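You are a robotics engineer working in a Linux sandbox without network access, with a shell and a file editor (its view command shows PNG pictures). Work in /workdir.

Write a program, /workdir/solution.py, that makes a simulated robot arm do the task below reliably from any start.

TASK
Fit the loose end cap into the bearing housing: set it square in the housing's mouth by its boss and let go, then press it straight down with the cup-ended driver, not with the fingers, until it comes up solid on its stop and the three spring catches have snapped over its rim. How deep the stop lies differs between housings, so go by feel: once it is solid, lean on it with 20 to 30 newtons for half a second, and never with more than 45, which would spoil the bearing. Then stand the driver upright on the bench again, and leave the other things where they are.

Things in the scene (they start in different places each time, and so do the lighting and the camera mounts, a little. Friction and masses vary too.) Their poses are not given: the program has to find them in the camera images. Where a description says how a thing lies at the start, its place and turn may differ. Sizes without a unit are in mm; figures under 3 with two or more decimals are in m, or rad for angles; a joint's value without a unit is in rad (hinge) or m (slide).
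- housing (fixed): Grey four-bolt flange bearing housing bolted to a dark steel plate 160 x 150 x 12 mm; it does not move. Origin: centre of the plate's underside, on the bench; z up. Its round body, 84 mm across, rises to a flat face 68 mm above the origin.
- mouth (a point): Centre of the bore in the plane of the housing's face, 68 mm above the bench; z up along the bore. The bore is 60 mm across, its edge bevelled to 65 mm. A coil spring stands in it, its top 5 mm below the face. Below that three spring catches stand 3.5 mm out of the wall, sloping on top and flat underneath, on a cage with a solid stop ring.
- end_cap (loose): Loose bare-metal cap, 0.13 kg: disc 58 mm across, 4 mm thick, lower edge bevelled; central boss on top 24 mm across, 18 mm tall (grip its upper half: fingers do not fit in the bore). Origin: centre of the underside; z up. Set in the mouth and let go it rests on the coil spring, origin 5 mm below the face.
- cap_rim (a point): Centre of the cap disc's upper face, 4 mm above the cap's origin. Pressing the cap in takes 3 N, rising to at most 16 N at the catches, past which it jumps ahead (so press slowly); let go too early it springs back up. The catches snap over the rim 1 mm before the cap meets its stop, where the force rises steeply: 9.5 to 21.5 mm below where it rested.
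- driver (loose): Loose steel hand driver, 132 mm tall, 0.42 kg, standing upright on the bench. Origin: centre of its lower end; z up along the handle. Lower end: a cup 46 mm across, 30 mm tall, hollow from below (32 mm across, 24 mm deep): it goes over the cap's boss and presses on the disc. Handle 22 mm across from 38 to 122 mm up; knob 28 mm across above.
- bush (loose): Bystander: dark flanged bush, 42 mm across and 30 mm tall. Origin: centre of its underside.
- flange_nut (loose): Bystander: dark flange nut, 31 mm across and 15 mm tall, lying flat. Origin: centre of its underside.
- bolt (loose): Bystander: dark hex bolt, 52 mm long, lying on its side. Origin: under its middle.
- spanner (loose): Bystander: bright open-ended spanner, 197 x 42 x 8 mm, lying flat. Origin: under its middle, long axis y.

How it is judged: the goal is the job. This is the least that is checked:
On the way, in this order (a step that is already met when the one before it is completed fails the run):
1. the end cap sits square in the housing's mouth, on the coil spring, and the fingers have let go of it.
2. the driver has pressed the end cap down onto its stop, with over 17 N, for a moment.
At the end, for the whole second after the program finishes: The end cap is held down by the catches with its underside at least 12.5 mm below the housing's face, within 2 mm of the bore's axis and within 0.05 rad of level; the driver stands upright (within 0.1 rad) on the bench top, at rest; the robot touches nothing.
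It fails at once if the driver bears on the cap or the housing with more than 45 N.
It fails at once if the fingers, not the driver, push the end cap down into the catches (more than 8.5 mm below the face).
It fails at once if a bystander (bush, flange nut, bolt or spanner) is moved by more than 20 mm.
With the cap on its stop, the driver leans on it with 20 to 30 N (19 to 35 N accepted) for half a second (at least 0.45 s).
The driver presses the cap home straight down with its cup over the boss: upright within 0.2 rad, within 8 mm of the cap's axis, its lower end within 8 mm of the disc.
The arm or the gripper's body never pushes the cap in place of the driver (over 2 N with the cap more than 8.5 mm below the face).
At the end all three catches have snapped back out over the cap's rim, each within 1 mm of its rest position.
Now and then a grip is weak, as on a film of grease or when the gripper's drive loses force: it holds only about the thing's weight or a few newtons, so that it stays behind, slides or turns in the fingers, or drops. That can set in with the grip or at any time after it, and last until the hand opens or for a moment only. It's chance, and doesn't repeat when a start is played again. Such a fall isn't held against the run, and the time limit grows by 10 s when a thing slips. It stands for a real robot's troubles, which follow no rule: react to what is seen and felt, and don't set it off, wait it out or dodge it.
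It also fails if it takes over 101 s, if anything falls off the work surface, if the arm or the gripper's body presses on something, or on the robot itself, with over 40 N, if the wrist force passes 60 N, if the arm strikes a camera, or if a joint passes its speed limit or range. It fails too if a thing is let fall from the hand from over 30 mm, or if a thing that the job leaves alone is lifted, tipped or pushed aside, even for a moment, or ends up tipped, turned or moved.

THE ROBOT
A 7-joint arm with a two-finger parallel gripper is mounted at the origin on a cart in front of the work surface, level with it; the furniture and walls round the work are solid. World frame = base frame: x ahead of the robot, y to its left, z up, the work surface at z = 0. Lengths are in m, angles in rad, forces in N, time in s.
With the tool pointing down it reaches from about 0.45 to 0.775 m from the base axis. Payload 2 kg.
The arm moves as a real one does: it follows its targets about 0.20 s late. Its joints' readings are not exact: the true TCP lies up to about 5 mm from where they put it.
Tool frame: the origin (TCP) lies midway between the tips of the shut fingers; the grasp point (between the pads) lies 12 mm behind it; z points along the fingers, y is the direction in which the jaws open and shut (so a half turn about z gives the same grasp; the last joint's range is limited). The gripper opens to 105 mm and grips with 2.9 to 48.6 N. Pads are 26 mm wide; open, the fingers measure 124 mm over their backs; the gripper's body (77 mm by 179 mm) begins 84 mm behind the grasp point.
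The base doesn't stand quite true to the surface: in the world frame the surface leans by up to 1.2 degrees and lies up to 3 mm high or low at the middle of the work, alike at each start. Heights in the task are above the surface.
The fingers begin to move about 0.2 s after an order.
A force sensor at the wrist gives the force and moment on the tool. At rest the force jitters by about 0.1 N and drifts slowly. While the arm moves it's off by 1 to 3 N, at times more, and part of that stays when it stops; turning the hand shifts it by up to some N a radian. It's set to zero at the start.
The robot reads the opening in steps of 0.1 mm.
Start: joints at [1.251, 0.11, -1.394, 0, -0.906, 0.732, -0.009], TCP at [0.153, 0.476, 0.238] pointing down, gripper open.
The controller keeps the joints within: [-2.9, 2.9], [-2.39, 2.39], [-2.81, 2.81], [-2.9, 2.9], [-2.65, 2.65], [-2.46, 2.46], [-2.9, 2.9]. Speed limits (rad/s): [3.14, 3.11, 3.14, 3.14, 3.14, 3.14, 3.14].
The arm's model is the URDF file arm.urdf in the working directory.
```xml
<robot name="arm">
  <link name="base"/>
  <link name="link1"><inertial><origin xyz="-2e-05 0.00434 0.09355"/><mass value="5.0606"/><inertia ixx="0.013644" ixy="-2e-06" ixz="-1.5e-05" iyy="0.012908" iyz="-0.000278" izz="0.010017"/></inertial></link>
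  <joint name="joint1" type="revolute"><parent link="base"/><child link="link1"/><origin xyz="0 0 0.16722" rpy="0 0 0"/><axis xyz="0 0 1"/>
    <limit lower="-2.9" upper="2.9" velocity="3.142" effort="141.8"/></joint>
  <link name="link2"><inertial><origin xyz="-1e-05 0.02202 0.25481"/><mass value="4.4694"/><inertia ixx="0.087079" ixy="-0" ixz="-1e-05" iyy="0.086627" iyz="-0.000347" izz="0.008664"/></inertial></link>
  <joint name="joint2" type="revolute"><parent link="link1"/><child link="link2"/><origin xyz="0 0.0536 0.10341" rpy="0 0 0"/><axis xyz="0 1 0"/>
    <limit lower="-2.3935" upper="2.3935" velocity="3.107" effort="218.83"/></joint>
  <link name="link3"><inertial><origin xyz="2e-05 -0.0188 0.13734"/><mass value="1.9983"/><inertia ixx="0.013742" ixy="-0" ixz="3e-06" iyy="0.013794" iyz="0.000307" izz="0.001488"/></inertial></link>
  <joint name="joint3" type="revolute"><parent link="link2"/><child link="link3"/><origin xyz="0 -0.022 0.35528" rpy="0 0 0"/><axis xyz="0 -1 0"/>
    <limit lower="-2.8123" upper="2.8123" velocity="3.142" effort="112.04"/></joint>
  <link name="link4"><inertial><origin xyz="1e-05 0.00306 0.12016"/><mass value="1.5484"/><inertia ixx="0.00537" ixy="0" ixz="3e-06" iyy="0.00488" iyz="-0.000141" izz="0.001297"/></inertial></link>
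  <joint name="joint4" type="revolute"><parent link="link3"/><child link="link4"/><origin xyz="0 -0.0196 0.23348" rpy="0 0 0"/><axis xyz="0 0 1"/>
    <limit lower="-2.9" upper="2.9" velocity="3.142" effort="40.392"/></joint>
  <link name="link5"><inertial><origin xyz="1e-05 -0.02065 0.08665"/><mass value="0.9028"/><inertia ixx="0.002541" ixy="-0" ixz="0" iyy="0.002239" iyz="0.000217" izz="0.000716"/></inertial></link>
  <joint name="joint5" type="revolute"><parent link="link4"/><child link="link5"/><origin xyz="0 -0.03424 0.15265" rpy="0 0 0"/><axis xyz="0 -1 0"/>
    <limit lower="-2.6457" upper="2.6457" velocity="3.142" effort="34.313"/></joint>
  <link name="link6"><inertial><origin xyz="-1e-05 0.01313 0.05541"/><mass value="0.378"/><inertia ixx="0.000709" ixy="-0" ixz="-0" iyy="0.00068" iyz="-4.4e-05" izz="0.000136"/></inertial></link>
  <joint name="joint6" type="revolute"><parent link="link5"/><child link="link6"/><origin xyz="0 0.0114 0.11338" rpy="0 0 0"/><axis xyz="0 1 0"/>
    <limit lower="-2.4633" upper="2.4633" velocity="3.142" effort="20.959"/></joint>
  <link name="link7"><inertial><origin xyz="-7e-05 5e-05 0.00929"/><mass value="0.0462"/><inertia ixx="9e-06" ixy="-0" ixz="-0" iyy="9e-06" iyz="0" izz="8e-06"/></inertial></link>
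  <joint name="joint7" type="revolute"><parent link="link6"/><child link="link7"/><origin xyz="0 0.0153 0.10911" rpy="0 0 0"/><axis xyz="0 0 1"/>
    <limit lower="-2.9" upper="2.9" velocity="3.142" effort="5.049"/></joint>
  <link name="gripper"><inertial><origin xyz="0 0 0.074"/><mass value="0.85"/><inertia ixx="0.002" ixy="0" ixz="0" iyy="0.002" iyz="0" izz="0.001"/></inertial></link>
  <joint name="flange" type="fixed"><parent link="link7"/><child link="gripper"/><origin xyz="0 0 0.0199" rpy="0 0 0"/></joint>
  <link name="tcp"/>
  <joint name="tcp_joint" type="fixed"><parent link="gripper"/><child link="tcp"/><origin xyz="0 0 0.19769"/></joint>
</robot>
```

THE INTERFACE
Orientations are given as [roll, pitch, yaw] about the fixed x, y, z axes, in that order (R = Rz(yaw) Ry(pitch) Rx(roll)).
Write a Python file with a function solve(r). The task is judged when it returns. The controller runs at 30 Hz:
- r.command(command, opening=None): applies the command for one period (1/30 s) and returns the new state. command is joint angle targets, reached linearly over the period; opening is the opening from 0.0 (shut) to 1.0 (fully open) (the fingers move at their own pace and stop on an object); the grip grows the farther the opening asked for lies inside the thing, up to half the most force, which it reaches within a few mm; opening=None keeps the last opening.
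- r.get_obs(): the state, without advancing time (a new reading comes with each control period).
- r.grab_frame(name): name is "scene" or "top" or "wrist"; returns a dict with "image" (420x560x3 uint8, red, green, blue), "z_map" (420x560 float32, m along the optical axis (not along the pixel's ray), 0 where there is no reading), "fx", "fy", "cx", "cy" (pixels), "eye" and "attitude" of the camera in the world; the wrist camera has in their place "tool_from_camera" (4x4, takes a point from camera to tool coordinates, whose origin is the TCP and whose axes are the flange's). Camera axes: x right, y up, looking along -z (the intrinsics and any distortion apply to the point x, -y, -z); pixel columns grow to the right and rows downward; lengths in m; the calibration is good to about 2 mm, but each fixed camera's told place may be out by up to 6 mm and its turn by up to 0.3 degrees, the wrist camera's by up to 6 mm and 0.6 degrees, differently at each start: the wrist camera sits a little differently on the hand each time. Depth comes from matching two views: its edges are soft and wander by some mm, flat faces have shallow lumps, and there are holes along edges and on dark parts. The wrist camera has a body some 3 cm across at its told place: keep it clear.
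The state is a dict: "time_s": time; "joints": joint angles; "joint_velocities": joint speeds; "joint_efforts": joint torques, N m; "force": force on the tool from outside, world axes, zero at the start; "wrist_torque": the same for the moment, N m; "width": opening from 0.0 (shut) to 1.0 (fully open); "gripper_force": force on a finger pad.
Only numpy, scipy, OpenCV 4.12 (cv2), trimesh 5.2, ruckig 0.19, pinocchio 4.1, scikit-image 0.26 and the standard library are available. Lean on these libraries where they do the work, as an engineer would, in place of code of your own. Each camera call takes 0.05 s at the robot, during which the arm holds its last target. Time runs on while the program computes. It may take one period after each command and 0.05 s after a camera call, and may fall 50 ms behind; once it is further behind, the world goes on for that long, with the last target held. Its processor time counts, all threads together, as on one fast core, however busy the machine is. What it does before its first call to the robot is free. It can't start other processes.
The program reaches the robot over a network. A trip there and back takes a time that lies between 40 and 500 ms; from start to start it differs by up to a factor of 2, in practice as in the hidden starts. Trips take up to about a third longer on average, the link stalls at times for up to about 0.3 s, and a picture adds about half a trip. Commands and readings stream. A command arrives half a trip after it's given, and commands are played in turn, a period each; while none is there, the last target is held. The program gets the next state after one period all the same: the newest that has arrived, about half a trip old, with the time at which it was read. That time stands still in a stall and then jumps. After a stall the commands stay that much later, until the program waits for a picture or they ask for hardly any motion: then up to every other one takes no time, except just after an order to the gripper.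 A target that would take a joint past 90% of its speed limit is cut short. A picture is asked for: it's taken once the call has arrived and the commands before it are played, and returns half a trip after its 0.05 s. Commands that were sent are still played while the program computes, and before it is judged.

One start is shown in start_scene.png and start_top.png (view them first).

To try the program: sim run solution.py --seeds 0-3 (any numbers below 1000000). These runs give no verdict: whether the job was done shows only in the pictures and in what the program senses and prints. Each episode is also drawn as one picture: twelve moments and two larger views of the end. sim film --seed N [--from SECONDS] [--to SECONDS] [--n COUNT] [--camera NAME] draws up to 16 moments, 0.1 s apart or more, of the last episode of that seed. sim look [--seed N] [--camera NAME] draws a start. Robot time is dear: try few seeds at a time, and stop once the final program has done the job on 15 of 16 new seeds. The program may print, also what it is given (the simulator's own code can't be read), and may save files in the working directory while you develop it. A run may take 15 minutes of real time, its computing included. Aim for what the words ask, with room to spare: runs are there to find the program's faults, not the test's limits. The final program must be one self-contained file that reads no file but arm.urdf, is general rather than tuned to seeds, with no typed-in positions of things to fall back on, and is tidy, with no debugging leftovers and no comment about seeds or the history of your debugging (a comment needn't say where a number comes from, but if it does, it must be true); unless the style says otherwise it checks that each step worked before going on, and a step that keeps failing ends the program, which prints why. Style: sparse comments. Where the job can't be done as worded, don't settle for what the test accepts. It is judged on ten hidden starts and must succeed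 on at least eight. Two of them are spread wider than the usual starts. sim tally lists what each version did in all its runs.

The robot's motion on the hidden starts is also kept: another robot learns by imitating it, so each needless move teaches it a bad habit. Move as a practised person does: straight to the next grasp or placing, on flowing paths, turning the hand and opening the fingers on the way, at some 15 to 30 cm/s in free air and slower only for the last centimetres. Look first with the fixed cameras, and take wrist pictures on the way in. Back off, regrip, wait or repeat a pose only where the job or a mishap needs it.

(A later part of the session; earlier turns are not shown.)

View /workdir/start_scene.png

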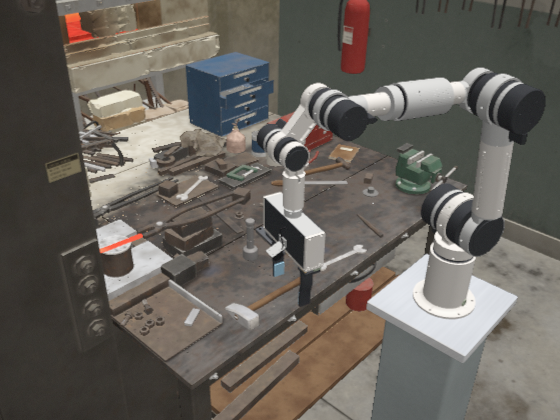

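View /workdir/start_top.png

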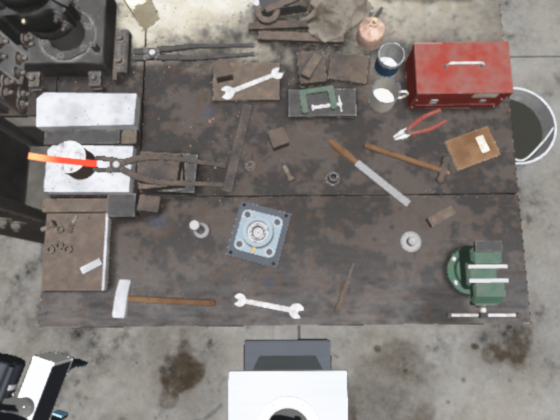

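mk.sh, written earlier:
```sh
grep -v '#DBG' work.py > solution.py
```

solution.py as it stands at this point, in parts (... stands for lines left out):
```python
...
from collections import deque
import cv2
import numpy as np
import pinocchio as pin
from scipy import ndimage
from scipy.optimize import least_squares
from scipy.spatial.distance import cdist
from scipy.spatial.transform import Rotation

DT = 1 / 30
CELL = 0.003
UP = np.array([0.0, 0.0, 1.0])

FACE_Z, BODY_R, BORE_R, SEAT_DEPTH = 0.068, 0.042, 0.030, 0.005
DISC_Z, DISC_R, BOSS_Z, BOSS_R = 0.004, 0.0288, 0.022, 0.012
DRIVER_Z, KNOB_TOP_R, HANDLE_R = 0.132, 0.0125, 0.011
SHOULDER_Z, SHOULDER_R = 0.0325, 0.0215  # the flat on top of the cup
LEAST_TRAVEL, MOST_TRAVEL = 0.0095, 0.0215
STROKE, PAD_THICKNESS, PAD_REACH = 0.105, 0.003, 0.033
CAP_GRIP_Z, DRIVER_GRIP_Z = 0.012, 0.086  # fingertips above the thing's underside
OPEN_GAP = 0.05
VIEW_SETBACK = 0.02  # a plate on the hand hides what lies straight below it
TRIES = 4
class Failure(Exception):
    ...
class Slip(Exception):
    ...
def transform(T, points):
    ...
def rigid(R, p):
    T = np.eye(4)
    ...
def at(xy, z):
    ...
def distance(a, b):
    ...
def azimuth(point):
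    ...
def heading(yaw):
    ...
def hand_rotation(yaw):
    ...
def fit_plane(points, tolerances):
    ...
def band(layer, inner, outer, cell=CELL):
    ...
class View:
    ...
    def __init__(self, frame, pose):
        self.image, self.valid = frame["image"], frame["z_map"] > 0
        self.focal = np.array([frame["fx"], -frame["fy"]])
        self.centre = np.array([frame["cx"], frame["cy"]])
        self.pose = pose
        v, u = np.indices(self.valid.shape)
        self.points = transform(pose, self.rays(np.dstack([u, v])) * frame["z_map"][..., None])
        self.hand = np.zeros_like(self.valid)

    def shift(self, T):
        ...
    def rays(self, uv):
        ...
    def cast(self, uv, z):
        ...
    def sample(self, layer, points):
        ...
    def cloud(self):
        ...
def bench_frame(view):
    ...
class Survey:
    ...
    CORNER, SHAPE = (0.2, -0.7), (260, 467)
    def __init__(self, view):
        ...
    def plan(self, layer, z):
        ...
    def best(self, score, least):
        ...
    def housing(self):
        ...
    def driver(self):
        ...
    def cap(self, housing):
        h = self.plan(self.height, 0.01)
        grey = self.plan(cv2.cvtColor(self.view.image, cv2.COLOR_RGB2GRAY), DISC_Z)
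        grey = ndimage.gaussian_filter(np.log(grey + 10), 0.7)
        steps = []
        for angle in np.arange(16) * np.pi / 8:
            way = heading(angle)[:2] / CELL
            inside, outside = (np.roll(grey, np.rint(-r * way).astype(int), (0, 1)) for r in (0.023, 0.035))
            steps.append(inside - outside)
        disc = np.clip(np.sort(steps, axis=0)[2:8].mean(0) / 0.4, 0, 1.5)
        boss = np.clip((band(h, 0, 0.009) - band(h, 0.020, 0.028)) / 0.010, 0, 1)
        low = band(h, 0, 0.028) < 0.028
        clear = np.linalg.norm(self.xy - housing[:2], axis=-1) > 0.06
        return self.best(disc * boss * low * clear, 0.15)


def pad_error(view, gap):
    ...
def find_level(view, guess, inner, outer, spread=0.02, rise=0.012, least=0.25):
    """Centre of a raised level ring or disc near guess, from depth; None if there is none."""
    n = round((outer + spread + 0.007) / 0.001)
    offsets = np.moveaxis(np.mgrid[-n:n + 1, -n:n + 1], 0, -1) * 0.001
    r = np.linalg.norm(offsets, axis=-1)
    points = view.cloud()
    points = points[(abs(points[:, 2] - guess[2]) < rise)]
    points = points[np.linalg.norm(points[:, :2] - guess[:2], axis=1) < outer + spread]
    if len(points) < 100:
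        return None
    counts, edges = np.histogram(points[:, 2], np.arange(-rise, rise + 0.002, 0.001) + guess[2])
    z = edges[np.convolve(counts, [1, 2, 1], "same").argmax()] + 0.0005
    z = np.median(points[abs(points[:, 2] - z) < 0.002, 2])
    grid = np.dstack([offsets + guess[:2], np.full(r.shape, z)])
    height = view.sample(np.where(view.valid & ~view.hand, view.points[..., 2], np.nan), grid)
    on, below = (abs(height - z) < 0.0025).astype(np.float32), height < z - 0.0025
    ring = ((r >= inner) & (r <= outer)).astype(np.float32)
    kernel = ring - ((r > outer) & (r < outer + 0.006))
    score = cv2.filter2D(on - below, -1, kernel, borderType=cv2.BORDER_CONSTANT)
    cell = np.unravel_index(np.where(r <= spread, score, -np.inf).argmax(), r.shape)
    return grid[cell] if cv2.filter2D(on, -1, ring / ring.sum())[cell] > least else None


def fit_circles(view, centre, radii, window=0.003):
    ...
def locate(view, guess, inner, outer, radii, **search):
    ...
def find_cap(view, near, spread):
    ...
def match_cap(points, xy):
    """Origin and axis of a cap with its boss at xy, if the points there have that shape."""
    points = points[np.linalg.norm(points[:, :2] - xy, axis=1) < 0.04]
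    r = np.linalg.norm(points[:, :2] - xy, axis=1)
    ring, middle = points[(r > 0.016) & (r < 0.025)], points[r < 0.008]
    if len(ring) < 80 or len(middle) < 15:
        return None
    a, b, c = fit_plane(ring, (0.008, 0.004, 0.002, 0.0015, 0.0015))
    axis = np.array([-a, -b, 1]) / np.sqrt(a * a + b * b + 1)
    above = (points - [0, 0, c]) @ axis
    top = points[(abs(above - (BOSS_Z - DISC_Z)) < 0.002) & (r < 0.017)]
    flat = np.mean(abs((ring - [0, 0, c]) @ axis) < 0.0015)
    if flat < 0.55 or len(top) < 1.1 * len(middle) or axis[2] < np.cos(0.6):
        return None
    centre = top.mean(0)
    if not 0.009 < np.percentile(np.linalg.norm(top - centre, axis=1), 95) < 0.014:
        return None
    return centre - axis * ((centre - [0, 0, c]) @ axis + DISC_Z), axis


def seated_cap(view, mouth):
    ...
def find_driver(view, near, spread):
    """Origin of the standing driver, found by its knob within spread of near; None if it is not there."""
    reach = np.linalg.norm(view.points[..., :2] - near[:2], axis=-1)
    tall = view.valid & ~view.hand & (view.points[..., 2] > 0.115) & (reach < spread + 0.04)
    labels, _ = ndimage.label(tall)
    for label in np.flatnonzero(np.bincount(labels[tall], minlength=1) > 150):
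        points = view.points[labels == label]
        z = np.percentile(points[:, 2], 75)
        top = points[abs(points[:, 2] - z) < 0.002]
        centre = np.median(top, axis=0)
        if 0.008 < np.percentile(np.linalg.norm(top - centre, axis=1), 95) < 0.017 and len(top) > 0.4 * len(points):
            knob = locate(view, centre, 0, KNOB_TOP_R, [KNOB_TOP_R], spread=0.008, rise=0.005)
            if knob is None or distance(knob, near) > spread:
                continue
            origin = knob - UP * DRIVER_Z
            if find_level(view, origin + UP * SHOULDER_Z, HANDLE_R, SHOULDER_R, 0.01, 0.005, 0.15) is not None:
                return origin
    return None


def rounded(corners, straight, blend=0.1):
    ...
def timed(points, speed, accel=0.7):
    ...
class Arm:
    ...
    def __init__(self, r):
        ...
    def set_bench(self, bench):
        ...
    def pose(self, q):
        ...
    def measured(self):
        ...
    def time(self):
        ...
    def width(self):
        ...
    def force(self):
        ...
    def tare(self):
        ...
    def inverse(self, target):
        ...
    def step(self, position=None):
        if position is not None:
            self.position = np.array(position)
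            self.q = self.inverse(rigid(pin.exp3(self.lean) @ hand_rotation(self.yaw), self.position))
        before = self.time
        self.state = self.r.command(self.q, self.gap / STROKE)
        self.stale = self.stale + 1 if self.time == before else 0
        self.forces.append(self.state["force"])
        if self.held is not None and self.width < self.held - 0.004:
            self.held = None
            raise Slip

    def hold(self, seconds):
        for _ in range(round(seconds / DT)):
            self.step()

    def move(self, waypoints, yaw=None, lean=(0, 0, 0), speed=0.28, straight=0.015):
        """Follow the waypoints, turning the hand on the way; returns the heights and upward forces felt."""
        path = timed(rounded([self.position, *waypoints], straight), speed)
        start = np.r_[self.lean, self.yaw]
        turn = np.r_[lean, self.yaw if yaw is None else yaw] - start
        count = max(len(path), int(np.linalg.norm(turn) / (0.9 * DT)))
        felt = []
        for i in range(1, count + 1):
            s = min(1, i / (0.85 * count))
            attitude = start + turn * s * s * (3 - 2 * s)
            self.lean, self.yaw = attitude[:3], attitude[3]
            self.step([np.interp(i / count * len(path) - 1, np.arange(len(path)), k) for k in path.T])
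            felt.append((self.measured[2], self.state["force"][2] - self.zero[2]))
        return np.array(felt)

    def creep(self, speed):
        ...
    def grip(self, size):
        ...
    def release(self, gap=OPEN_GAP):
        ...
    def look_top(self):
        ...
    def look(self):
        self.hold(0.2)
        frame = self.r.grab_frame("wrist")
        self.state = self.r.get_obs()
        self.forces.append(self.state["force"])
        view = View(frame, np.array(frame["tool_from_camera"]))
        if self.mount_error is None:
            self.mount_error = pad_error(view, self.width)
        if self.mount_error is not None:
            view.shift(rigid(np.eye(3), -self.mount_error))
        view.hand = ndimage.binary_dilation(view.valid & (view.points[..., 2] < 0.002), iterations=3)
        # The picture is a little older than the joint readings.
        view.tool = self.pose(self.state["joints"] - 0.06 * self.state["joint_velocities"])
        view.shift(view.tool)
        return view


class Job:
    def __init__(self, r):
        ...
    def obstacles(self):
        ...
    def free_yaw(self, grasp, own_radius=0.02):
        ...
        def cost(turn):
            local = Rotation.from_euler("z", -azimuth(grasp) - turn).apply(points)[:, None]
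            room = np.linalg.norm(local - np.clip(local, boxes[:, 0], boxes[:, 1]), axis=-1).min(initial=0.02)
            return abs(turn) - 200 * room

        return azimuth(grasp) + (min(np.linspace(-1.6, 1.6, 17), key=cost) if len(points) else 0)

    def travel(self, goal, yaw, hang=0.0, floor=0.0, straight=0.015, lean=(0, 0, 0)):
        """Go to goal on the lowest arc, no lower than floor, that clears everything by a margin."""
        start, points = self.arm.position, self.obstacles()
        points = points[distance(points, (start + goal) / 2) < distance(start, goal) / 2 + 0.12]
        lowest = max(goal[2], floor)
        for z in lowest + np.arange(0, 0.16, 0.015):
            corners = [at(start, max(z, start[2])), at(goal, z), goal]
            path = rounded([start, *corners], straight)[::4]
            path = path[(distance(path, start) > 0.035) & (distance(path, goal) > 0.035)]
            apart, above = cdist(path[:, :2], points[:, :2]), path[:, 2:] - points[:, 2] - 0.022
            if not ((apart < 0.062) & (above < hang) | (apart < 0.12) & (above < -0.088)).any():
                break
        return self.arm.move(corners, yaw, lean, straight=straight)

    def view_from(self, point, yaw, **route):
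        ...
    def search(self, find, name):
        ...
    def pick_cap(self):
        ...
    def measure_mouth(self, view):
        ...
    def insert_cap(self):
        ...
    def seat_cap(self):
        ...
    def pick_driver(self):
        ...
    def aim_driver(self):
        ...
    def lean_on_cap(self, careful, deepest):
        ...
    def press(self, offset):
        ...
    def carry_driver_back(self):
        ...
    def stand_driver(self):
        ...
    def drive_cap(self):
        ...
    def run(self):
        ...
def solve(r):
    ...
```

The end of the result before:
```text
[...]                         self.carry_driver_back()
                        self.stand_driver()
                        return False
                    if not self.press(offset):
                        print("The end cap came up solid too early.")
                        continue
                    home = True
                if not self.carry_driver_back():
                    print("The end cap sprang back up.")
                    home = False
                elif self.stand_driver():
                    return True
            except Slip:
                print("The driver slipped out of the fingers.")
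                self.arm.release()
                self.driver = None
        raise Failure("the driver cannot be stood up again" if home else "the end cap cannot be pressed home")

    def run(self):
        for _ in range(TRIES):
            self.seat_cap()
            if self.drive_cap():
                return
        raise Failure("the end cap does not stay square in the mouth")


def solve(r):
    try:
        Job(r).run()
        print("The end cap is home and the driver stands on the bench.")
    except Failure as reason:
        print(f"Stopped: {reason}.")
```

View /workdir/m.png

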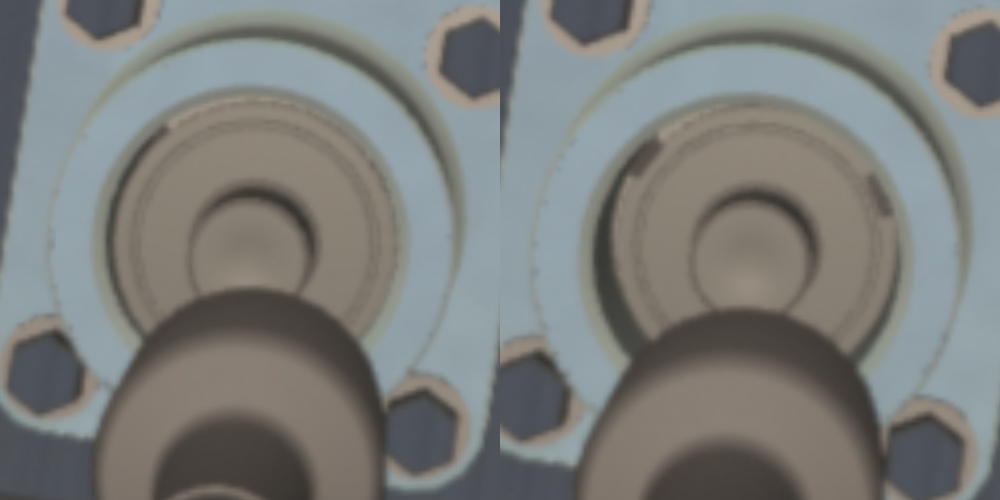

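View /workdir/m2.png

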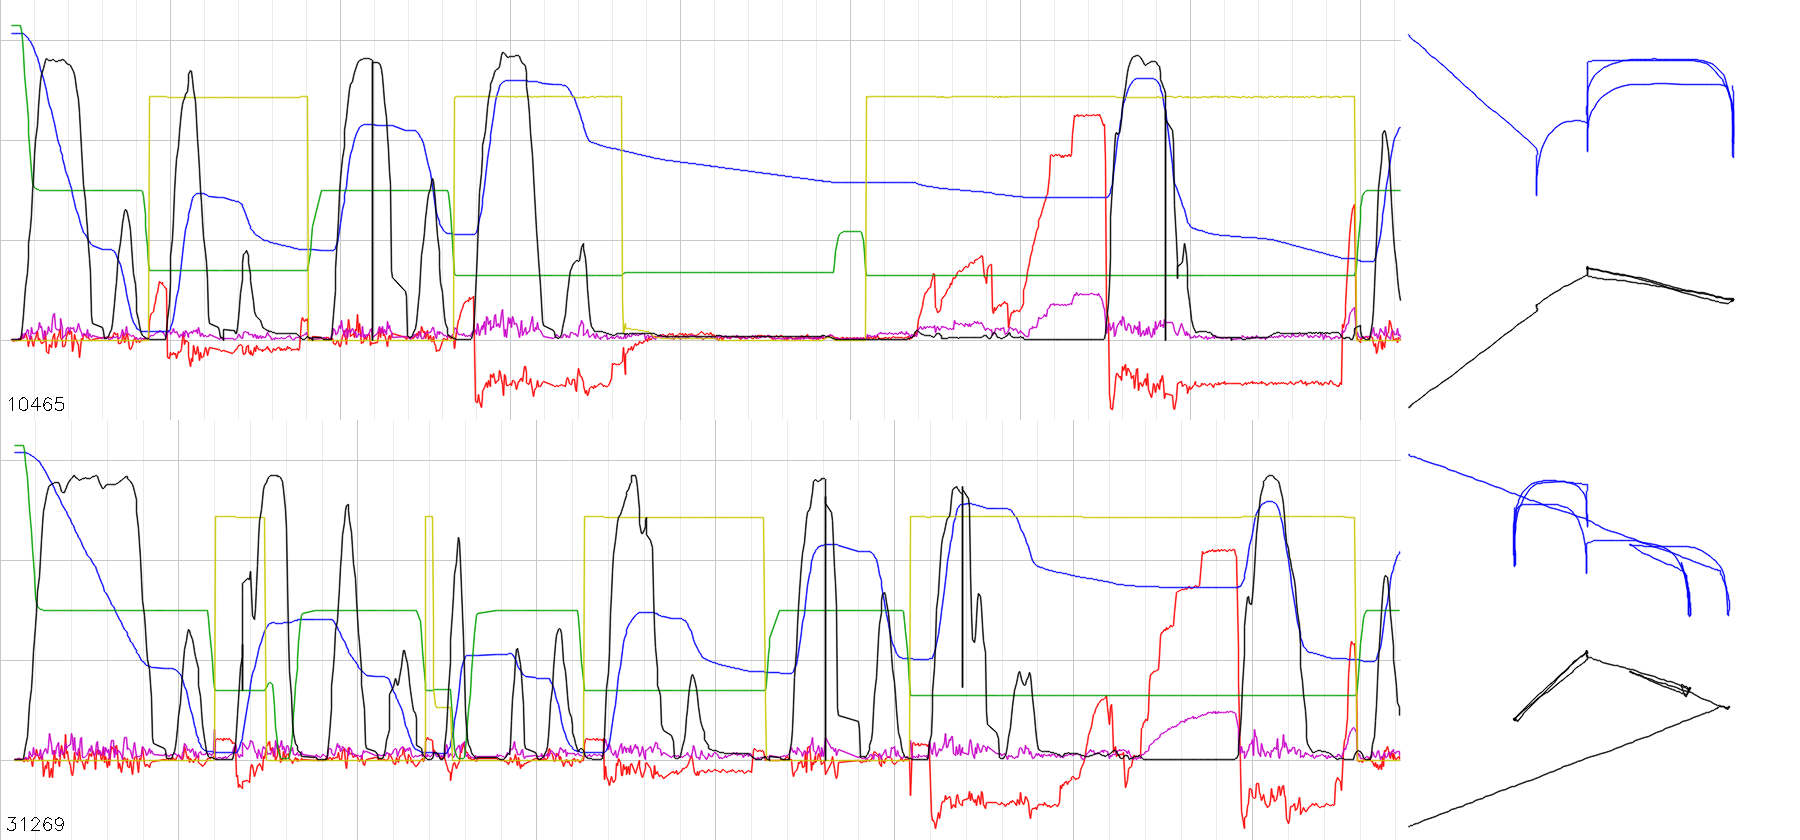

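```bash
cd /workdir; python - <<'E'
s=open('work.py').read()
def rep(a,b):
    global s
    assert s.count(a)==1,a
    s=s.replace(a,b)
rep('''        self.forces.append(self.state["force"])
        view = View''','''        self.forces = deque([self.state["force"]], 3)
        view = View''')
rep("straight=0.015, lean=(0, 0, 0)):\n        \"\"\"Go to","straight=0.015):\n        \"\"\"Go to")
rep("arm.move(corners, yaw, lean, straight","arm.move(corners, yaw, straight")
rep("np.linalg.norm(points[:, :2] - guess[:2], axis=1)","distance(points, guess)")
rep("np.linalg.norm(self.xy - housing[:2], axis=-1)","distance(self.xy, housing)")
rep("np.linalg.norm(view.points[..., :2] - near[:2], axis=-1)","distance(view.points, near)")
s=s.replace("np.linalg.norm(points[:, :2] - xy, axis=1)","distance(points, xy)")
rep("points[(abs(points[:, 2] - guess[2]) < rise)]","points[abs(points[:, 2] - guess[2]) < rise]")
rep("        self.hand = np.zeros_like(self.valid)\n","        self.hand, self.tool = np.zeros_like(self.valid), None\n")
rep("CELL = 0.003\n","CELL = 0.003  # of the plan view\n")
open('work.py','w').write(s)
E
sh mk.sh; awk 'length>120' solution.py; sed -n '1,/^class Job/p' solution.py; sim run solution.py --seeds 100-105
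```

```text
"""Seat the end cap in the bearing housing and press it home with the driver."""
from collections import deque

import cv2
import numpy as np
import pinocchio as pin
from scipy import ndimage
from scipy.optimize import least_squares
from scipy.spatial.distance import cdist
from scipy.spatial.transform import Rotation

DT = 1 / 30
CELL = 0.003  # of the plan view
UP = np.array([0.0, 0.0, 1.0])

FACE_Z, BODY_R, BORE_R, SEAT_DEPTH = 0.068, 0.042, 0.030, 0.005
DISC_Z, DISC_R, BOSS_Z, BOSS_R = 0.004, 0.0288, 0.022, 0.012
DRIVER_Z, KNOB_TOP_R, HANDLE_R = 0.132, 0.0125, 0.011
SHOULDER_Z, SHOULDER_R = 0.0325, 0.0215  # the flat on top of the cup
LEAST_TRAVEL, MOST_TRAVEL = 0.0095, 0.0215
STROKE, PAD_THICKNESS, PAD_REACH = 0.105, 0.003, 0.033

CAP_GRIP_Z, DRIVER_GRIP_Z = 0.012, 0.086  # fingertips above the thing's underside
OPEN_GAP = 0.05
VIEW_SETBACK = 0.02  # a plate on the hand hides what lies straight below it
TRIES = 4


class Failure(Exception):
    """The job cannot go on."""


class Slip(Exception):
    """The held thing has left the fingers."""


def transform(T, points):
    return points @ T[:3, :3].T + T[:3, 3]


def rigid(R, p):
    T = np.eye(4)
    T[:3, :3], T[:3, 3] = R, p
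    return T


def at(xy, z):
    return np.array([xy[0], xy[1], z])


def distance(a, b):
    """Distance in plan."""
    return np.linalg.norm(a[..., :2] - b[..., :2], axis=-1)


def azimuth(point):
    return np.arctan2(point[1], point[0])


def heading(yaw):
    return np.array([np.cos(yaw), np.sin(yaw), 0.0])


def hand_rotation(yaw):
    """Fingers down, wrist camera on the side that yaw points to."""
    return Rotation.from_euler("xyz", [0, np.pi, yaw]).as_matrix()


def fit_plane(points, tolerances):
    A, keep = np.c_[points[:, :2], np.ones(len(points))], np.ones(len(points), bool)
    for tolerance in tolerances:
        plane = np.linalg.lstsq(A[keep], points[keep, 2], rcond=None)[0]
        keep = abs(A @ plane - points[:, 2]) < tolerance
    return plane


def band(layer, inner, outer, cell=CELL):
    """Mean of a map over a ring round each cell."""
    n = int(outer / cell) + 1
    r = np.hypot(*np.mgrid[-n:n + 1, -n:n + 1]) * cell
    kernel = ((r >= inner) & (r <= outer)).astype(np.float32)
    return cv2.filter2D(layer.astype(np.float32), -1, kernel / kernel.sum())


class View:
    """A picture together with the pose of its camera."""

    def __init__(self, frame, pose):
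        self.image, self.valid = frame["image"], frame["z_map"] > 0
        self.focal = np.array([frame["fx"], -frame["fy"]])
        self.centre = np.array([frame["cx"], frame["cy"]])
        self.pose = pose
        v, u = np.indices(self.valid.shape)
        self.points = transform(pose, self.rays(np.dstack([u, v])) * frame["z_map"][..., None])
        self.hand, self.tool = np.zeros_like(self.valid), None

    def shift(self, T):
        self.pose, self.points = T @ self.pose, transform(T, self.points)

    def rays(self, uv):
        return np.concatenate([(uv - self.centre) / self.focal, -np.ones_like(uv[..., :1])], axis=-1)

    def cast(self, uv, z):
        rays = self.rays(uv) @ self.pose[:3, :3].T
        return self.pose[:3, 3] + rays * (z - self.pose[2, 3]) / rays[:, 2:]

    def sample(self, layer, points):
        p = transform(np.linalg.inv(self.pose), points)
        uv = (p[..., :2] / -p[..., 2:] * self.focal + self.centre).astype(np.float32)
        return cv2.remap(layer.astype(np.float32), uv[..., 0], uv[..., 1], cv2.INTER_LINEAR)

    def cloud(self):
        return self.points[self.valid & ~self.hand]


def bench_frame(view):
    """Pose of a frame near the base whose z = 0 plane is the bench top."""
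    p = view.cloud()[::3]
    reach = np.hypot(p[:, 0], p[:, 1])
    p = p[(reach > 0.4) & (reach < 0.85) & (p[:, 0] > abs(p[:, 1])) & (abs(p[:, 2]) < 0.03)]
    a, b, c = fit_plane(p, (0.012, 0.008, 0.005, 0.004, 0.004))
    return rigid(Rotation.from_rotvec([b, -a, 0]).as_matrix(), [0, 0, c])


class Survey:
    """Rough places of things, from a plan view of the bench."""

    CORNER, SHAPE = (0.2, -0.7), (260, 467)

    def __init__(self, view):
        self.view = view
        self.xy = np.moveaxis(np.indices(self.SHAPE), 0, -1) * CELL + self.CORNER
        reach = np.linalg.norm(self.xy, axis=-1)
        self.reachable = (reach > 0.36) & (reach < 0.82) & (self.xy[..., 0] > 0.3)
        nearest = ndimage.distance_transform_edt(~view.valid, return_distances=False, return_indices=True)
        self.height = view.points[..., 2][tuple(nearest)]
        p = view.cloud()
        self.raised = p[(p[:, 2] > 0.01) & (p[:, 2] < 0.4) & (p[:, 0] > 0.3) & (np.hypot(p[:, 0], p[:, 1]) < 1)]

    def plan(self, layer, z):
        return self.view.sample(layer, np.dstack([self.xy, np.full(self.SHAPE, z)]))

    def best(self, score, least):
        score = ndimage.gaussian_filter(score, 1.0) * self.reachable
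        cell = np.unravel_index(score.argmax(), self.SHAPE)
        return at(self.xy[cell], 0) if score[cell] > least else None

    def housing(self):
        h = self.plan(self.height, FACE_Z)
        face = band(abs(h - FACE_Z) < 0.012, BORE_R, 0.040)
        return self.best(face * band(h < 0.055, 0.050, 0.075), 0.4)

    def driver(self):
        h = self.plan(self.height, DRIVER_Z)
        knob = band(abs(h - DRIVER_Z) < 0.015, 0, 0.013)
        alone = band(h < 0.11, 0.021, 0.04) ** 4 * band(h < 0.11, 0.03, 0.06) ** 6
        return self.best(knob * alone, 0.25)

    def cap(self, housing):
        h = self.plan(self.height, 0.01)
        grey = self.plan(cv2.cvtColor(self.view.image, cv2.COLOR_RGB2GRAY), DISC_Z)
        grey = ndimage.gaussian_filter(np.log(grey + 10), 0.7)
        steps = []
        for angle in np.arange(16) * np.pi / 8:
            way = heading(angle)[:2] / CELL
            inside, outside = (np.roll(grey, np.rint(-r * way).astype(int), (0, 1)) for r in (0.023, 0.035))
            steps.append(inside - outside)
        disc = np.clip(np.sort(steps, axis=0)[2:8].mean(0) / 0.4, 0, 1.5)
        boss = np.clip((band(h, 0, 0.009) - band(h, 0.020, 0.028)) / 0.010, 0, 1)
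        low = band(h, 0, 0.028) < 0.028
        clear = distance(self.xy, housing) > 0.06
        return self.best(disc * boss * low * clear, 0.15)


def pad_error(view, gap):
    """How far the pad's bright upper end is seen from where it is, in a view posed in the tool frame."""
    expected = np.array([0, -(gap + PAD_THICKNESS) / 2, -PAD_REACH])
    rgb = view.image.astype(np.float32)
    near = view.valid & (abs(view.points - expected) < [0.026, 0.012, 0.012]).all(-1)
    blue = near & (rgb[..., 2] > 1.15 * rgb[..., 0])
    if blue.sum() < 200:
        return None
    bright = rgb[..., 2] > 0.8 * np.sort(rgb[blue, 2])[-100]
    labels, _ = ndimage.label(bright & ndimage.binary_closing(blue, iterations=2))
    strip = labels == np.bincount(labels[labels > 0], minlength=1).argmax()
    z = np.median(view.points[strip & near, 2])
    flat = view.cast(np.argwhere(strip)[:, ::-1], z)
    low, high = np.percentile(flat[:, 0], [2, 98])
    if not 0.021 < high - low < 0.029:
        return None
    return np.array([(low + high) / 2, np.median(flat[:, 1]), z]) - expected


def find_level(view, guess, inner, outer, spread=0.02, rise=0.012, least=0.25):
    """Centre of a raised level ring or disc near guess, from depth; None if there is none."""
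    n = round((outer + spread + 0.007) / 0.001)
    offsets = np.moveaxis(np.mgrid[-n:n + 1, -n:n + 1], 0, -1) * 0.001
    r = np.linalg.norm(offsets, axis=-1)
    points = view.cloud()
    points = points[abs(points[:, 2] - guess[2]) < rise]
    points = points[distance(points, guess) < outer + spread]
    if len(points) < 100:
        return None
    counts, edges = np.histogram(points[:, 2], np.arange(-rise, rise + 0.002, 0.001) + guess[2])
    z = edges[np.convolve(counts, [1, 2, 1], "same").argmax()] + 0.0005
    z = np.median(points[abs(points[:, 2] - z) < 0.002, 2])
    grid = np.dstack([offsets + guess[:2], np.full(r.shape, z)])
    height = view.sample(np.where(view.valid & ~view.hand, view.points[..., 2], np.nan), grid)
    on, below = (abs(height - z) < 0.0025).astype(np.float32), height < z - 0.0025
    ring = ((r >= inner) & (r <= outer)).astype(np.float32)
    kernel = ring - ((r > outer) & (r < outer + 0.006))
    score = cv2.filter2D(on - below, -1, kernel, borderType=cv2.BORDER_CONSTANT)
    cell = np.unravel_index(np.where(r <= spread, score, -np.inf).argmax(), r.shape)
    return grid[cell] if cv2.filter2D(on, -1, ring / ring.sum())[cell] > least else None


def fit_circles(view, centre, radii, window=0.003):
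    """Refine centre from the colour edges of level circles round it; None if they are not there."""
    if centre is None:
        return None
    pitch = 0.00025
    ways = np.array([heading(a) for a in np.linspace(0, 2 * np.pi, 120, endpoint=False)])
    steps = np.arange(-window - 0.002, window + 0.0021, pitch)
    strength = []
    for radius in radii:
        rays = centre + ways[:, None] * (radius + steps)[:, None]
        slope = ndimage.gaussian_filter1d(view.sample(view.image, rays), 1.6, axis=1, order=1)
        strength.append(np.linalg.norm(slope, axis=-1) * ~view.sample(view.hand, rays).any(1, keepdims=True))
    strength, ways = np.vstack(strength), np.tile(ways[:, :2], (len(radii), 1))
    shifts = np.mgrid[-window:window:pitch, -window:window:pitch].reshape(2, -1).T
    shifts = shifts[np.linalg.norm(shifts, axis=1) <= window]
    index = np.rint((shifts @ ways.T - steps[0]) / pitch).astype(int)
    shift = shifts[np.sqrt(strength)[np.arange(len(ways)), index].sum(1).argmax()]
    close = strength * (abs(steps - (ways @ shift)[:, None]) < 0.001)
    found = close.max(1) > 1.0
    if found.sum() < 20:
        return None
    offsets, ways = steps[close.argmax(1)][found], ways[found]
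    fit = least_squares(lambda s: (ways @ s - offsets) * 1000, shift, loss="cauchy", f_scale=0.3)
    return centre + at(fit.x, 0) if np.sum(abs(fit.fun) < 0.5) >= 18 else None


def locate(view, guess, inner, outer, radii, **search):
    rough = find_level(view, guess, inner, outer, **search)
    fine = fit_circles(view, rough, radii)
    return rough if fine is None else fine


def find_cap(view, near, spread):
    """Origin and axis of the cap, lying boss up anywhere within spread of near; None if it is not there."""
    cell, n = 0.002, round((spread + 0.03) / 0.002)
    points = view.cloud()
    index = np.rint((points[:, :2] - near[:2]) / cell).astype(int) + n
    inside = ((index >= 0) & (index <= 2 * n)).all(1) & (points[:, 2] < 0.11) & (points[:, 2] > -0.02)
    points, index = points[inside], index[inside]
    height = np.full((2 * n + 1,) * 2, -1.0, np.float32)
    np.maximum.at(height, tuple(index.T), points[:, 2].astype(np.float32))
    seen = (height > -1).astype(np.float32)
    boss, disc = (band(height * seen, *ring, cell) / np.maximum(band(seen, *ring, cell), 0.2)
                  for ring in ((0, 0.009), (0.016, 0.026)))
    step = (boss - disc) * (band(seen, 0, 0.009, cell) > 0.4)
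    peaks = np.argwhere((step == ndimage.maximum_filter(step, 9)) & (step > 0.01) & (step < 0.027))
    for peak in sorted(peaks, key=lambda p: abs(step[tuple(p)] - (BOSS_Z - DISC_Z)))[:12]:
        found = match_cap(points, near[:2] + (peak - n) * cell)
        if found is not None:
            origin, axis = found
            rim = fit_circles(view, origin + UP * DISC_Z, [DISC_R]) if axis[2] > np.cos(0.08) else None
            return origin if rim is None else rim - UP * DISC_Z, axis
    return None


def match_cap(points, xy):
    """Origin and axis of a cap with its boss at xy, if the points there have that shape."""
    points = points[distance(points, xy) < 0.04]
    r = distance(points, xy)
    ring, middle = points[(r > 0.016) & (r < 0.025)], points[r < 0.008]
    if len(ring) < 80 or len(middle) < 15:
        return None
    a, b, c = fit_plane(ring, (0.008, 0.004, 0.002, 0.0015, 0.0015))
    axis = np.array([-a, -b, 1]) / np.sqrt(a * a + b * b + 1)
    above = (points - [0, 0, c]) @ axis
    top = points[(abs(above - (BOSS_Z - DISC_Z)) < 0.002) & (r < 0.017)]
    flat = np.mean(abs((ring - [0, 0, c]) @ axis) < 0.0015)
    if flat < 0.55 or len(top) < 1.1 * len(middle) or axis[2] < np.cos(0.6):
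        return None
    centre = top.mean(0)
    if not 0.009 < np.percentile(np.linalg.norm(top - centre, axis=1), 95) < 0.014:
        return None
    return centre - axis * ((centre - [0, 0, c]) @ axis + DISC_Z), axis


def seated_cap(view, mouth):
    """Origin of the cap if it lies square in the bore, else None."""
    points = view.cloud()
    points = points[(distance(points, mouth) < 0.025) & (points[:, 2] < mouth[2] + 0.025)] - mouth
    r = np.hypot(points[:, 0], points[:, 1])
    disc, boss = points[r > 0.016], points[r < 0.009]
    if len(disc) < 80 or len(boss) < 15:
        return None
    a, b, z = fit_plane(disc, (0.008, 0.004, 0.002, 0.0015))
    flat = np.mean(abs(disc @ [a, b, -1] + z) < 0.0015) > 0.6
    bossed = abs(np.median(boss[:, 2]) - z - (BOSS_Z - DISC_Z)) < 0.003
    square = np.hypot(a, b) < 0.06 and z - DISC_Z < 0.0025 - SEAT_DEPTH
    return mouth + UP * (z - DISC_Z) if flat and bossed and square else None


def find_driver(view, near, spread):
    """Origin of the standing driver, found by its knob within spread of near; None if it is not there."""
    reach = distance(view.points, near)
    tall = view.valid & ~view.hand & (view.points[..., 2] > 0.115) & (reach < spread + 0.04)
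    labels, _ = ndimage.label(tall)
    for label in np.flatnonzero(np.bincount(labels[tall], minlength=1) > 150):
        points = view.points[labels == label]
        z = np.percentile(points[:, 2], 75)
        top = points[abs(points[:, 2] - z) < 0.002]
        centre = np.median(top, axis=0)
        if 0.008 < np.percentile(np.linalg.norm(top - centre, axis=1), 95) < 0.017 and len(top) > 0.4 * len(points):
            knob = locate(view, centre, 0, KNOB_TOP_R, [KNOB_TOP_R], spread=0.008, rise=0.005)
            if knob is None or distance(knob, near) > spread:
                continue
            origin = knob - UP * DRIVER_Z
            if find_level(view, origin + UP * SHOULDER_Z, HANDLE_R, SHOULDER_R, 0.01, 0.005, 0.15) is not None:
                return origin
    return None


def rounded(corners, straight, blend=0.1):
    """Evenly spaced points along the corners, with the bends rounded but both ends left straight."""
    corners = np.array(corners, float)
    corners = corners[np.r_[True, np.linalg.norm(np.diff(corners, axis=0), axis=1) > 1e-5]]
    if len(corners) == 1:
        return corners
    legs = np.diff(corners, axis=0)
    lengths = np.linalg.norm(legs, axis=1)
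    cut = 0.49 * lengths
    cut[[0, -1]] = np.maximum(lengths[[0, -1]] - straight, 0.1 * lengths[[0, -1]])
    legs *= (np.minimum(cut, blend) / lengths)[:, None]
    t = np.linspace(0, 1, 40)[:, None]
    bends = [c - (1 - t) ** 2 * a + t ** 2 * b for c, a, b in zip(corners[1:], legs, legs[1:])]
    knots = np.vstack([corners[0], *bends, corners[-1]])
    along = np.r_[0, np.cumsum(np.linalg.norm(np.diff(knots, axis=0), axis=1))]
    s = np.linspace(0, along[-1], 10 + int(along[-1] / 0.003))
    return np.column_stack([np.interp(s, along, k) for k in knots.T])


def timed(points, speed, accel=0.7):
    """Positions, one per period, along evenly spaced points; slower in bends and near the ends."""
    if len(points) == 1:
        return points
    ds = np.linalg.norm(np.diff(points, axis=0), axis=1).mean()
    s = np.arange(len(points)) * ds
    curvature = np.linalg.norm(np.diff(points, 2, axis=0), axis=1) / ds ** 2
    limit = np.minimum(speed, 0.05 + 4 * np.minimum(s, s[::-1])) ** 2
    limit = np.minimum(limit, np.r_[0, 1.5 * accel / (curvature + 1e-6), 0])
    v = np.sqrt((limit + 2 * accel * abs(s - s[:, None])).min(axis=1))
    times = np.r_[0, np.cumsum(2 * ds / (v[1:] + v[:-1]))]
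    ticks = np.arange(-2, times[-1] / DT + 3) * DT
    path = np.column_stack([np.interp(ticks, times, k) for k in points.T])
    return ndimage.convolve1d(path, np.array([1, 2, 3, 2, 1]) / 9, axis=0, mode="nearest")[1:]


class Arm:
    """Streams hand poses to the robot and takes pictures, all in the bench frame."""

    def __init__(self, r):
        self.model = pin.buildModelFromUrdf("arm.urdf")
        self.data = self.model.createData()
        self.tcp = self.model.getFrameId("tcp")
        self.r, self.bench = r, np.eye(4)
        self.state = r.get_obs()
        self.q = np.array(self.state["joints"])
        self.posture = self.q.copy()
        self.gap, self.held = OPEN_GAP, None
        self.forces, self.zero = deque([self.state["force"]], 3), np.zeros(3)
        self.mount_error, self.stale = None, 0

    def set_bench(self, bench):
        self.bench = bench
        T = self.pose(self.q)
        self.position, self.yaw = T[:3, 3], np.arctan2(-T[1, 0], -T[0, 0])
        self.lean = pin.log3(T[:3, :3] @ hand_rotation(self.yaw).T)

    def pose(self, q):
        pin.framesForwardKinematics(self.model, self.data, np.array(q))
        return np.linalg.solve(self.bench, self.data.oMf[self.tcp].homogeneous)

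    @property
    def measured(self):
        return self.pose(self.state["joints"])[:3, 3]

    @property
    def time(self):
        return self.state["time_s"]

    @property
    def width(self):
        return self.state["width"] * STROKE

    @property
    def force(self):
        return np.mean(self.forces, axis=0) - self.zero

    def tare(self):
        self.zero = np.mean(self.forces, axis=0)

    def inverse(self, target):
        goal, q = self.bench @ target, self.q.copy()
        for i in range(4):
            J = pin.computeFrameJacobian(self.model, self.data, q, self.tcp, pin.LOCAL_WORLD_ALIGNED)
            now = pin.updateFramePlacement(self.model, self.data, self.tcp)
            error = np.r_[goal[:3, 3] - now.translation, pin.log3(goal[:3, :3] @ now.rotation.T)]
            pull = np.zeros(7)
            if i == 0:
                pull[4:6] = (self.posture - q)[4:6] * min(0.03, 10 * np.linalg.norm(error[:3]))
            q += pull + J.T @ np.linalg.solve(J @ J.T + 1e-6 * np.eye(6), error - J @ pull)
        return q

    def step(self, position=None):
        if position is not None:
            self.position = np.array(position)
            self.q = self.inverse(rigid(pin.exp3(self.lean) @ hand_rotation(self.yaw), self.position))
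        before = self.time
        self.state = self.r.command(self.q, self.gap / STROKE)
        self.stale = self.stale + 1 if self.time == before else 0
        self.forces.append(self.state["force"])
        if self.held is not None and self.width < self.held - 0.004:
            self.held = None
            raise Slip

    def hold(self, seconds):
        for _ in range(round(seconds / DT)):
            self.step()

    def move(self, waypoints, yaw=None, lean=(0, 0, 0), speed=0.28, straight=0.015):
        """Follow the waypoints, turning the hand on the way; returns the heights and upward forces felt."""
        path = timed(rounded([self.position, *waypoints], straight), speed)
        start = np.r_[self.lean, self.yaw]
        turn = np.r_[lean, self.yaw if yaw is None else yaw] - start
        count = max(len(path), int(np.linalg.norm(turn) / (0.9 * DT)))
        felt = []
        for i in range(1, count + 1):
            s = min(1, i / (0.85 * count))
            attitude = start + turn * s * s * (3 - 2 * s)
            self.lean, self.yaw = attitude[:3], attitude[3]
            self.step([np.interp(i / count * len(path) - 1, np.arange(len(path)), k) for k in path.T])
            felt.append((self.measured[2], self.state["force"][2] - self.zero[2]))
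        return np.array(felt)

    def creep(self, speed):
        """One period straight down, or none at all while the readings are stalled."""
        self.step(self.position - UP * speed * DT if self.stale < 2 else None)

    def grip(self, size):
        """Shut the fingers; True if they have stopped on something of that size."""
        self.gap = 0.0
        widths = deque(maxlen=4)
        for _ in range(75):
            self.step()
            widths.append((self.time, self.width))
            (t0, w0), (t1, w1) = widths[0], widths[-1]
            if t1 - t0 > 0.05 and w1 < size + 0.008 and w0 - w1 < 0.0003 or w1 < size - 0.005:
                break
        self.held = size if abs(self.width - size) < 0.003 else None
        return self.held is not None

    def release(self, gap=OPEN_GAP):
        self.gap, self.held = gap, None
        wide = min(self.width + 0.006, gap - 0.002)
        for _ in range(60):
            self.step()
            if self.width > wide:
                return
        raise Failure("the fingers do not open")

    def look_top(self):
        frame = self.r.grab_frame("top")
        pose = rigid(Rotation.from_euler("xyz", frame["attitude"]).as_matrix(), frame["eye"])
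        return View(frame, np.linalg.solve(self.bench, pose))

    def look(self):
        self.hold(0.2)
        frame = self.r.grab_frame("wrist")
        self.state = self.r.get_obs()
        self.forces = deque([self.state["force"]], 3)
        view = View(frame, np.array(frame["tool_from_camera"]))
        if self.mount_error is None:
            self.mount_error = pad_error(view, self.width)
        if self.mount_error is not None:
            view.shift(rigid(np.eye(3), -self.mount_error))
        view.hand = ndimage.binary_dilation(view.valid & (view.points[..., 2] < 0.002), iterations=3)
        # The picture is a little older than the joint readings.
        view.tool = self.pose(self.state["joints"] - 0.06 * self.state["joint_velocities"])
        view.shift(view.tool)
        return view


class Job:
seed 100: ran (30.08 s, 0.23 s of it while the program computed)
  peaks (forces smoothed over 0.04 s; joint_speed as a share of its limit): {'wrist_N': 22.44, 'joint_speed': 0.2}
  printed:
    Leaned on the cap with 25.1 N, after 10.9 mm of travel.
    The end cap is home and the driver stands on the bench.
seed 101: ran (33.31 s, 0.3 s of it while the program computed)
  peaks (forces smoothed over 0.04 s; joint_speed as a share of its limit): {'wrist_N': 20.93, 'joint_speed': 0.27}
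  printed:
    Leaned on the cap with 25.1 N, after 19.0 mm of travel.
    The end cap is home and the driver stands on the bench.
seed 102: ran (33.02 s, 0.24 s of it while the program computed)
  peaks (forces smoothed over 0.04 s; joint_speed as a share of its limit): {'wrist_N': 19.98, 'joint_speed': 0.24}
  printed:
    Leaned on the cap with 24.8 N, after 15.1 mm of travel.
    The end cap is home and the driver stands on the bench.
seed 103: ran (29.37 s, 0.32 s of it while the program computed)
  peaks (forces smoothed over 0.04 s; joint_speed as a share of its limit): {'wrist_N': 20.94, 'joint_speed': 0.24}
  printed:
    Leaned on the cap with 24.2 N, after 9.4 mm of travel.
    The end cap is home and the driver stands on the bench.
seed 104: ran (32.05 s, 0.33 s of it while the program computed)
  peaks (forces smoothed over 0.04 s; joint_speed as a share of its limit): {'wrist_N': 20.6, 'joint_speed': 0.19}
  printed:
    Leaned on the cap with 25.0 N, after 19.1 mm of travel.
    The end cap is home and the driver stands on the bench.
seed 105: ran (32.29 s, 0.35 s of it while the program computed)
  peaks (forces smoothed over 0.04 s; joint_speed as a share of its limit): {'wrist_N': 20.78, 'joint_speed': 0.28}
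  printed:
    Leaned on the cap with 25.0 N, after 15.9 mm of travel.
    The end cap is home and the driver stands on the bench.
seed 100 drawn, picture: /workdir/pics/film_32_100.png
seed 101 drawn, picture: /workdir/pics/film_32_101.png
seed 102 drawn, picture: /workdir/pics/film_32_102.png
seed 103 drawn, picture: /workdir/pics/film_32_103.png
seed 104 drawn, picture: /workdir/pics/film_32_104.png
seed 105 drawn, picture: /workdir/pics/film_32_105.png
6 run
```

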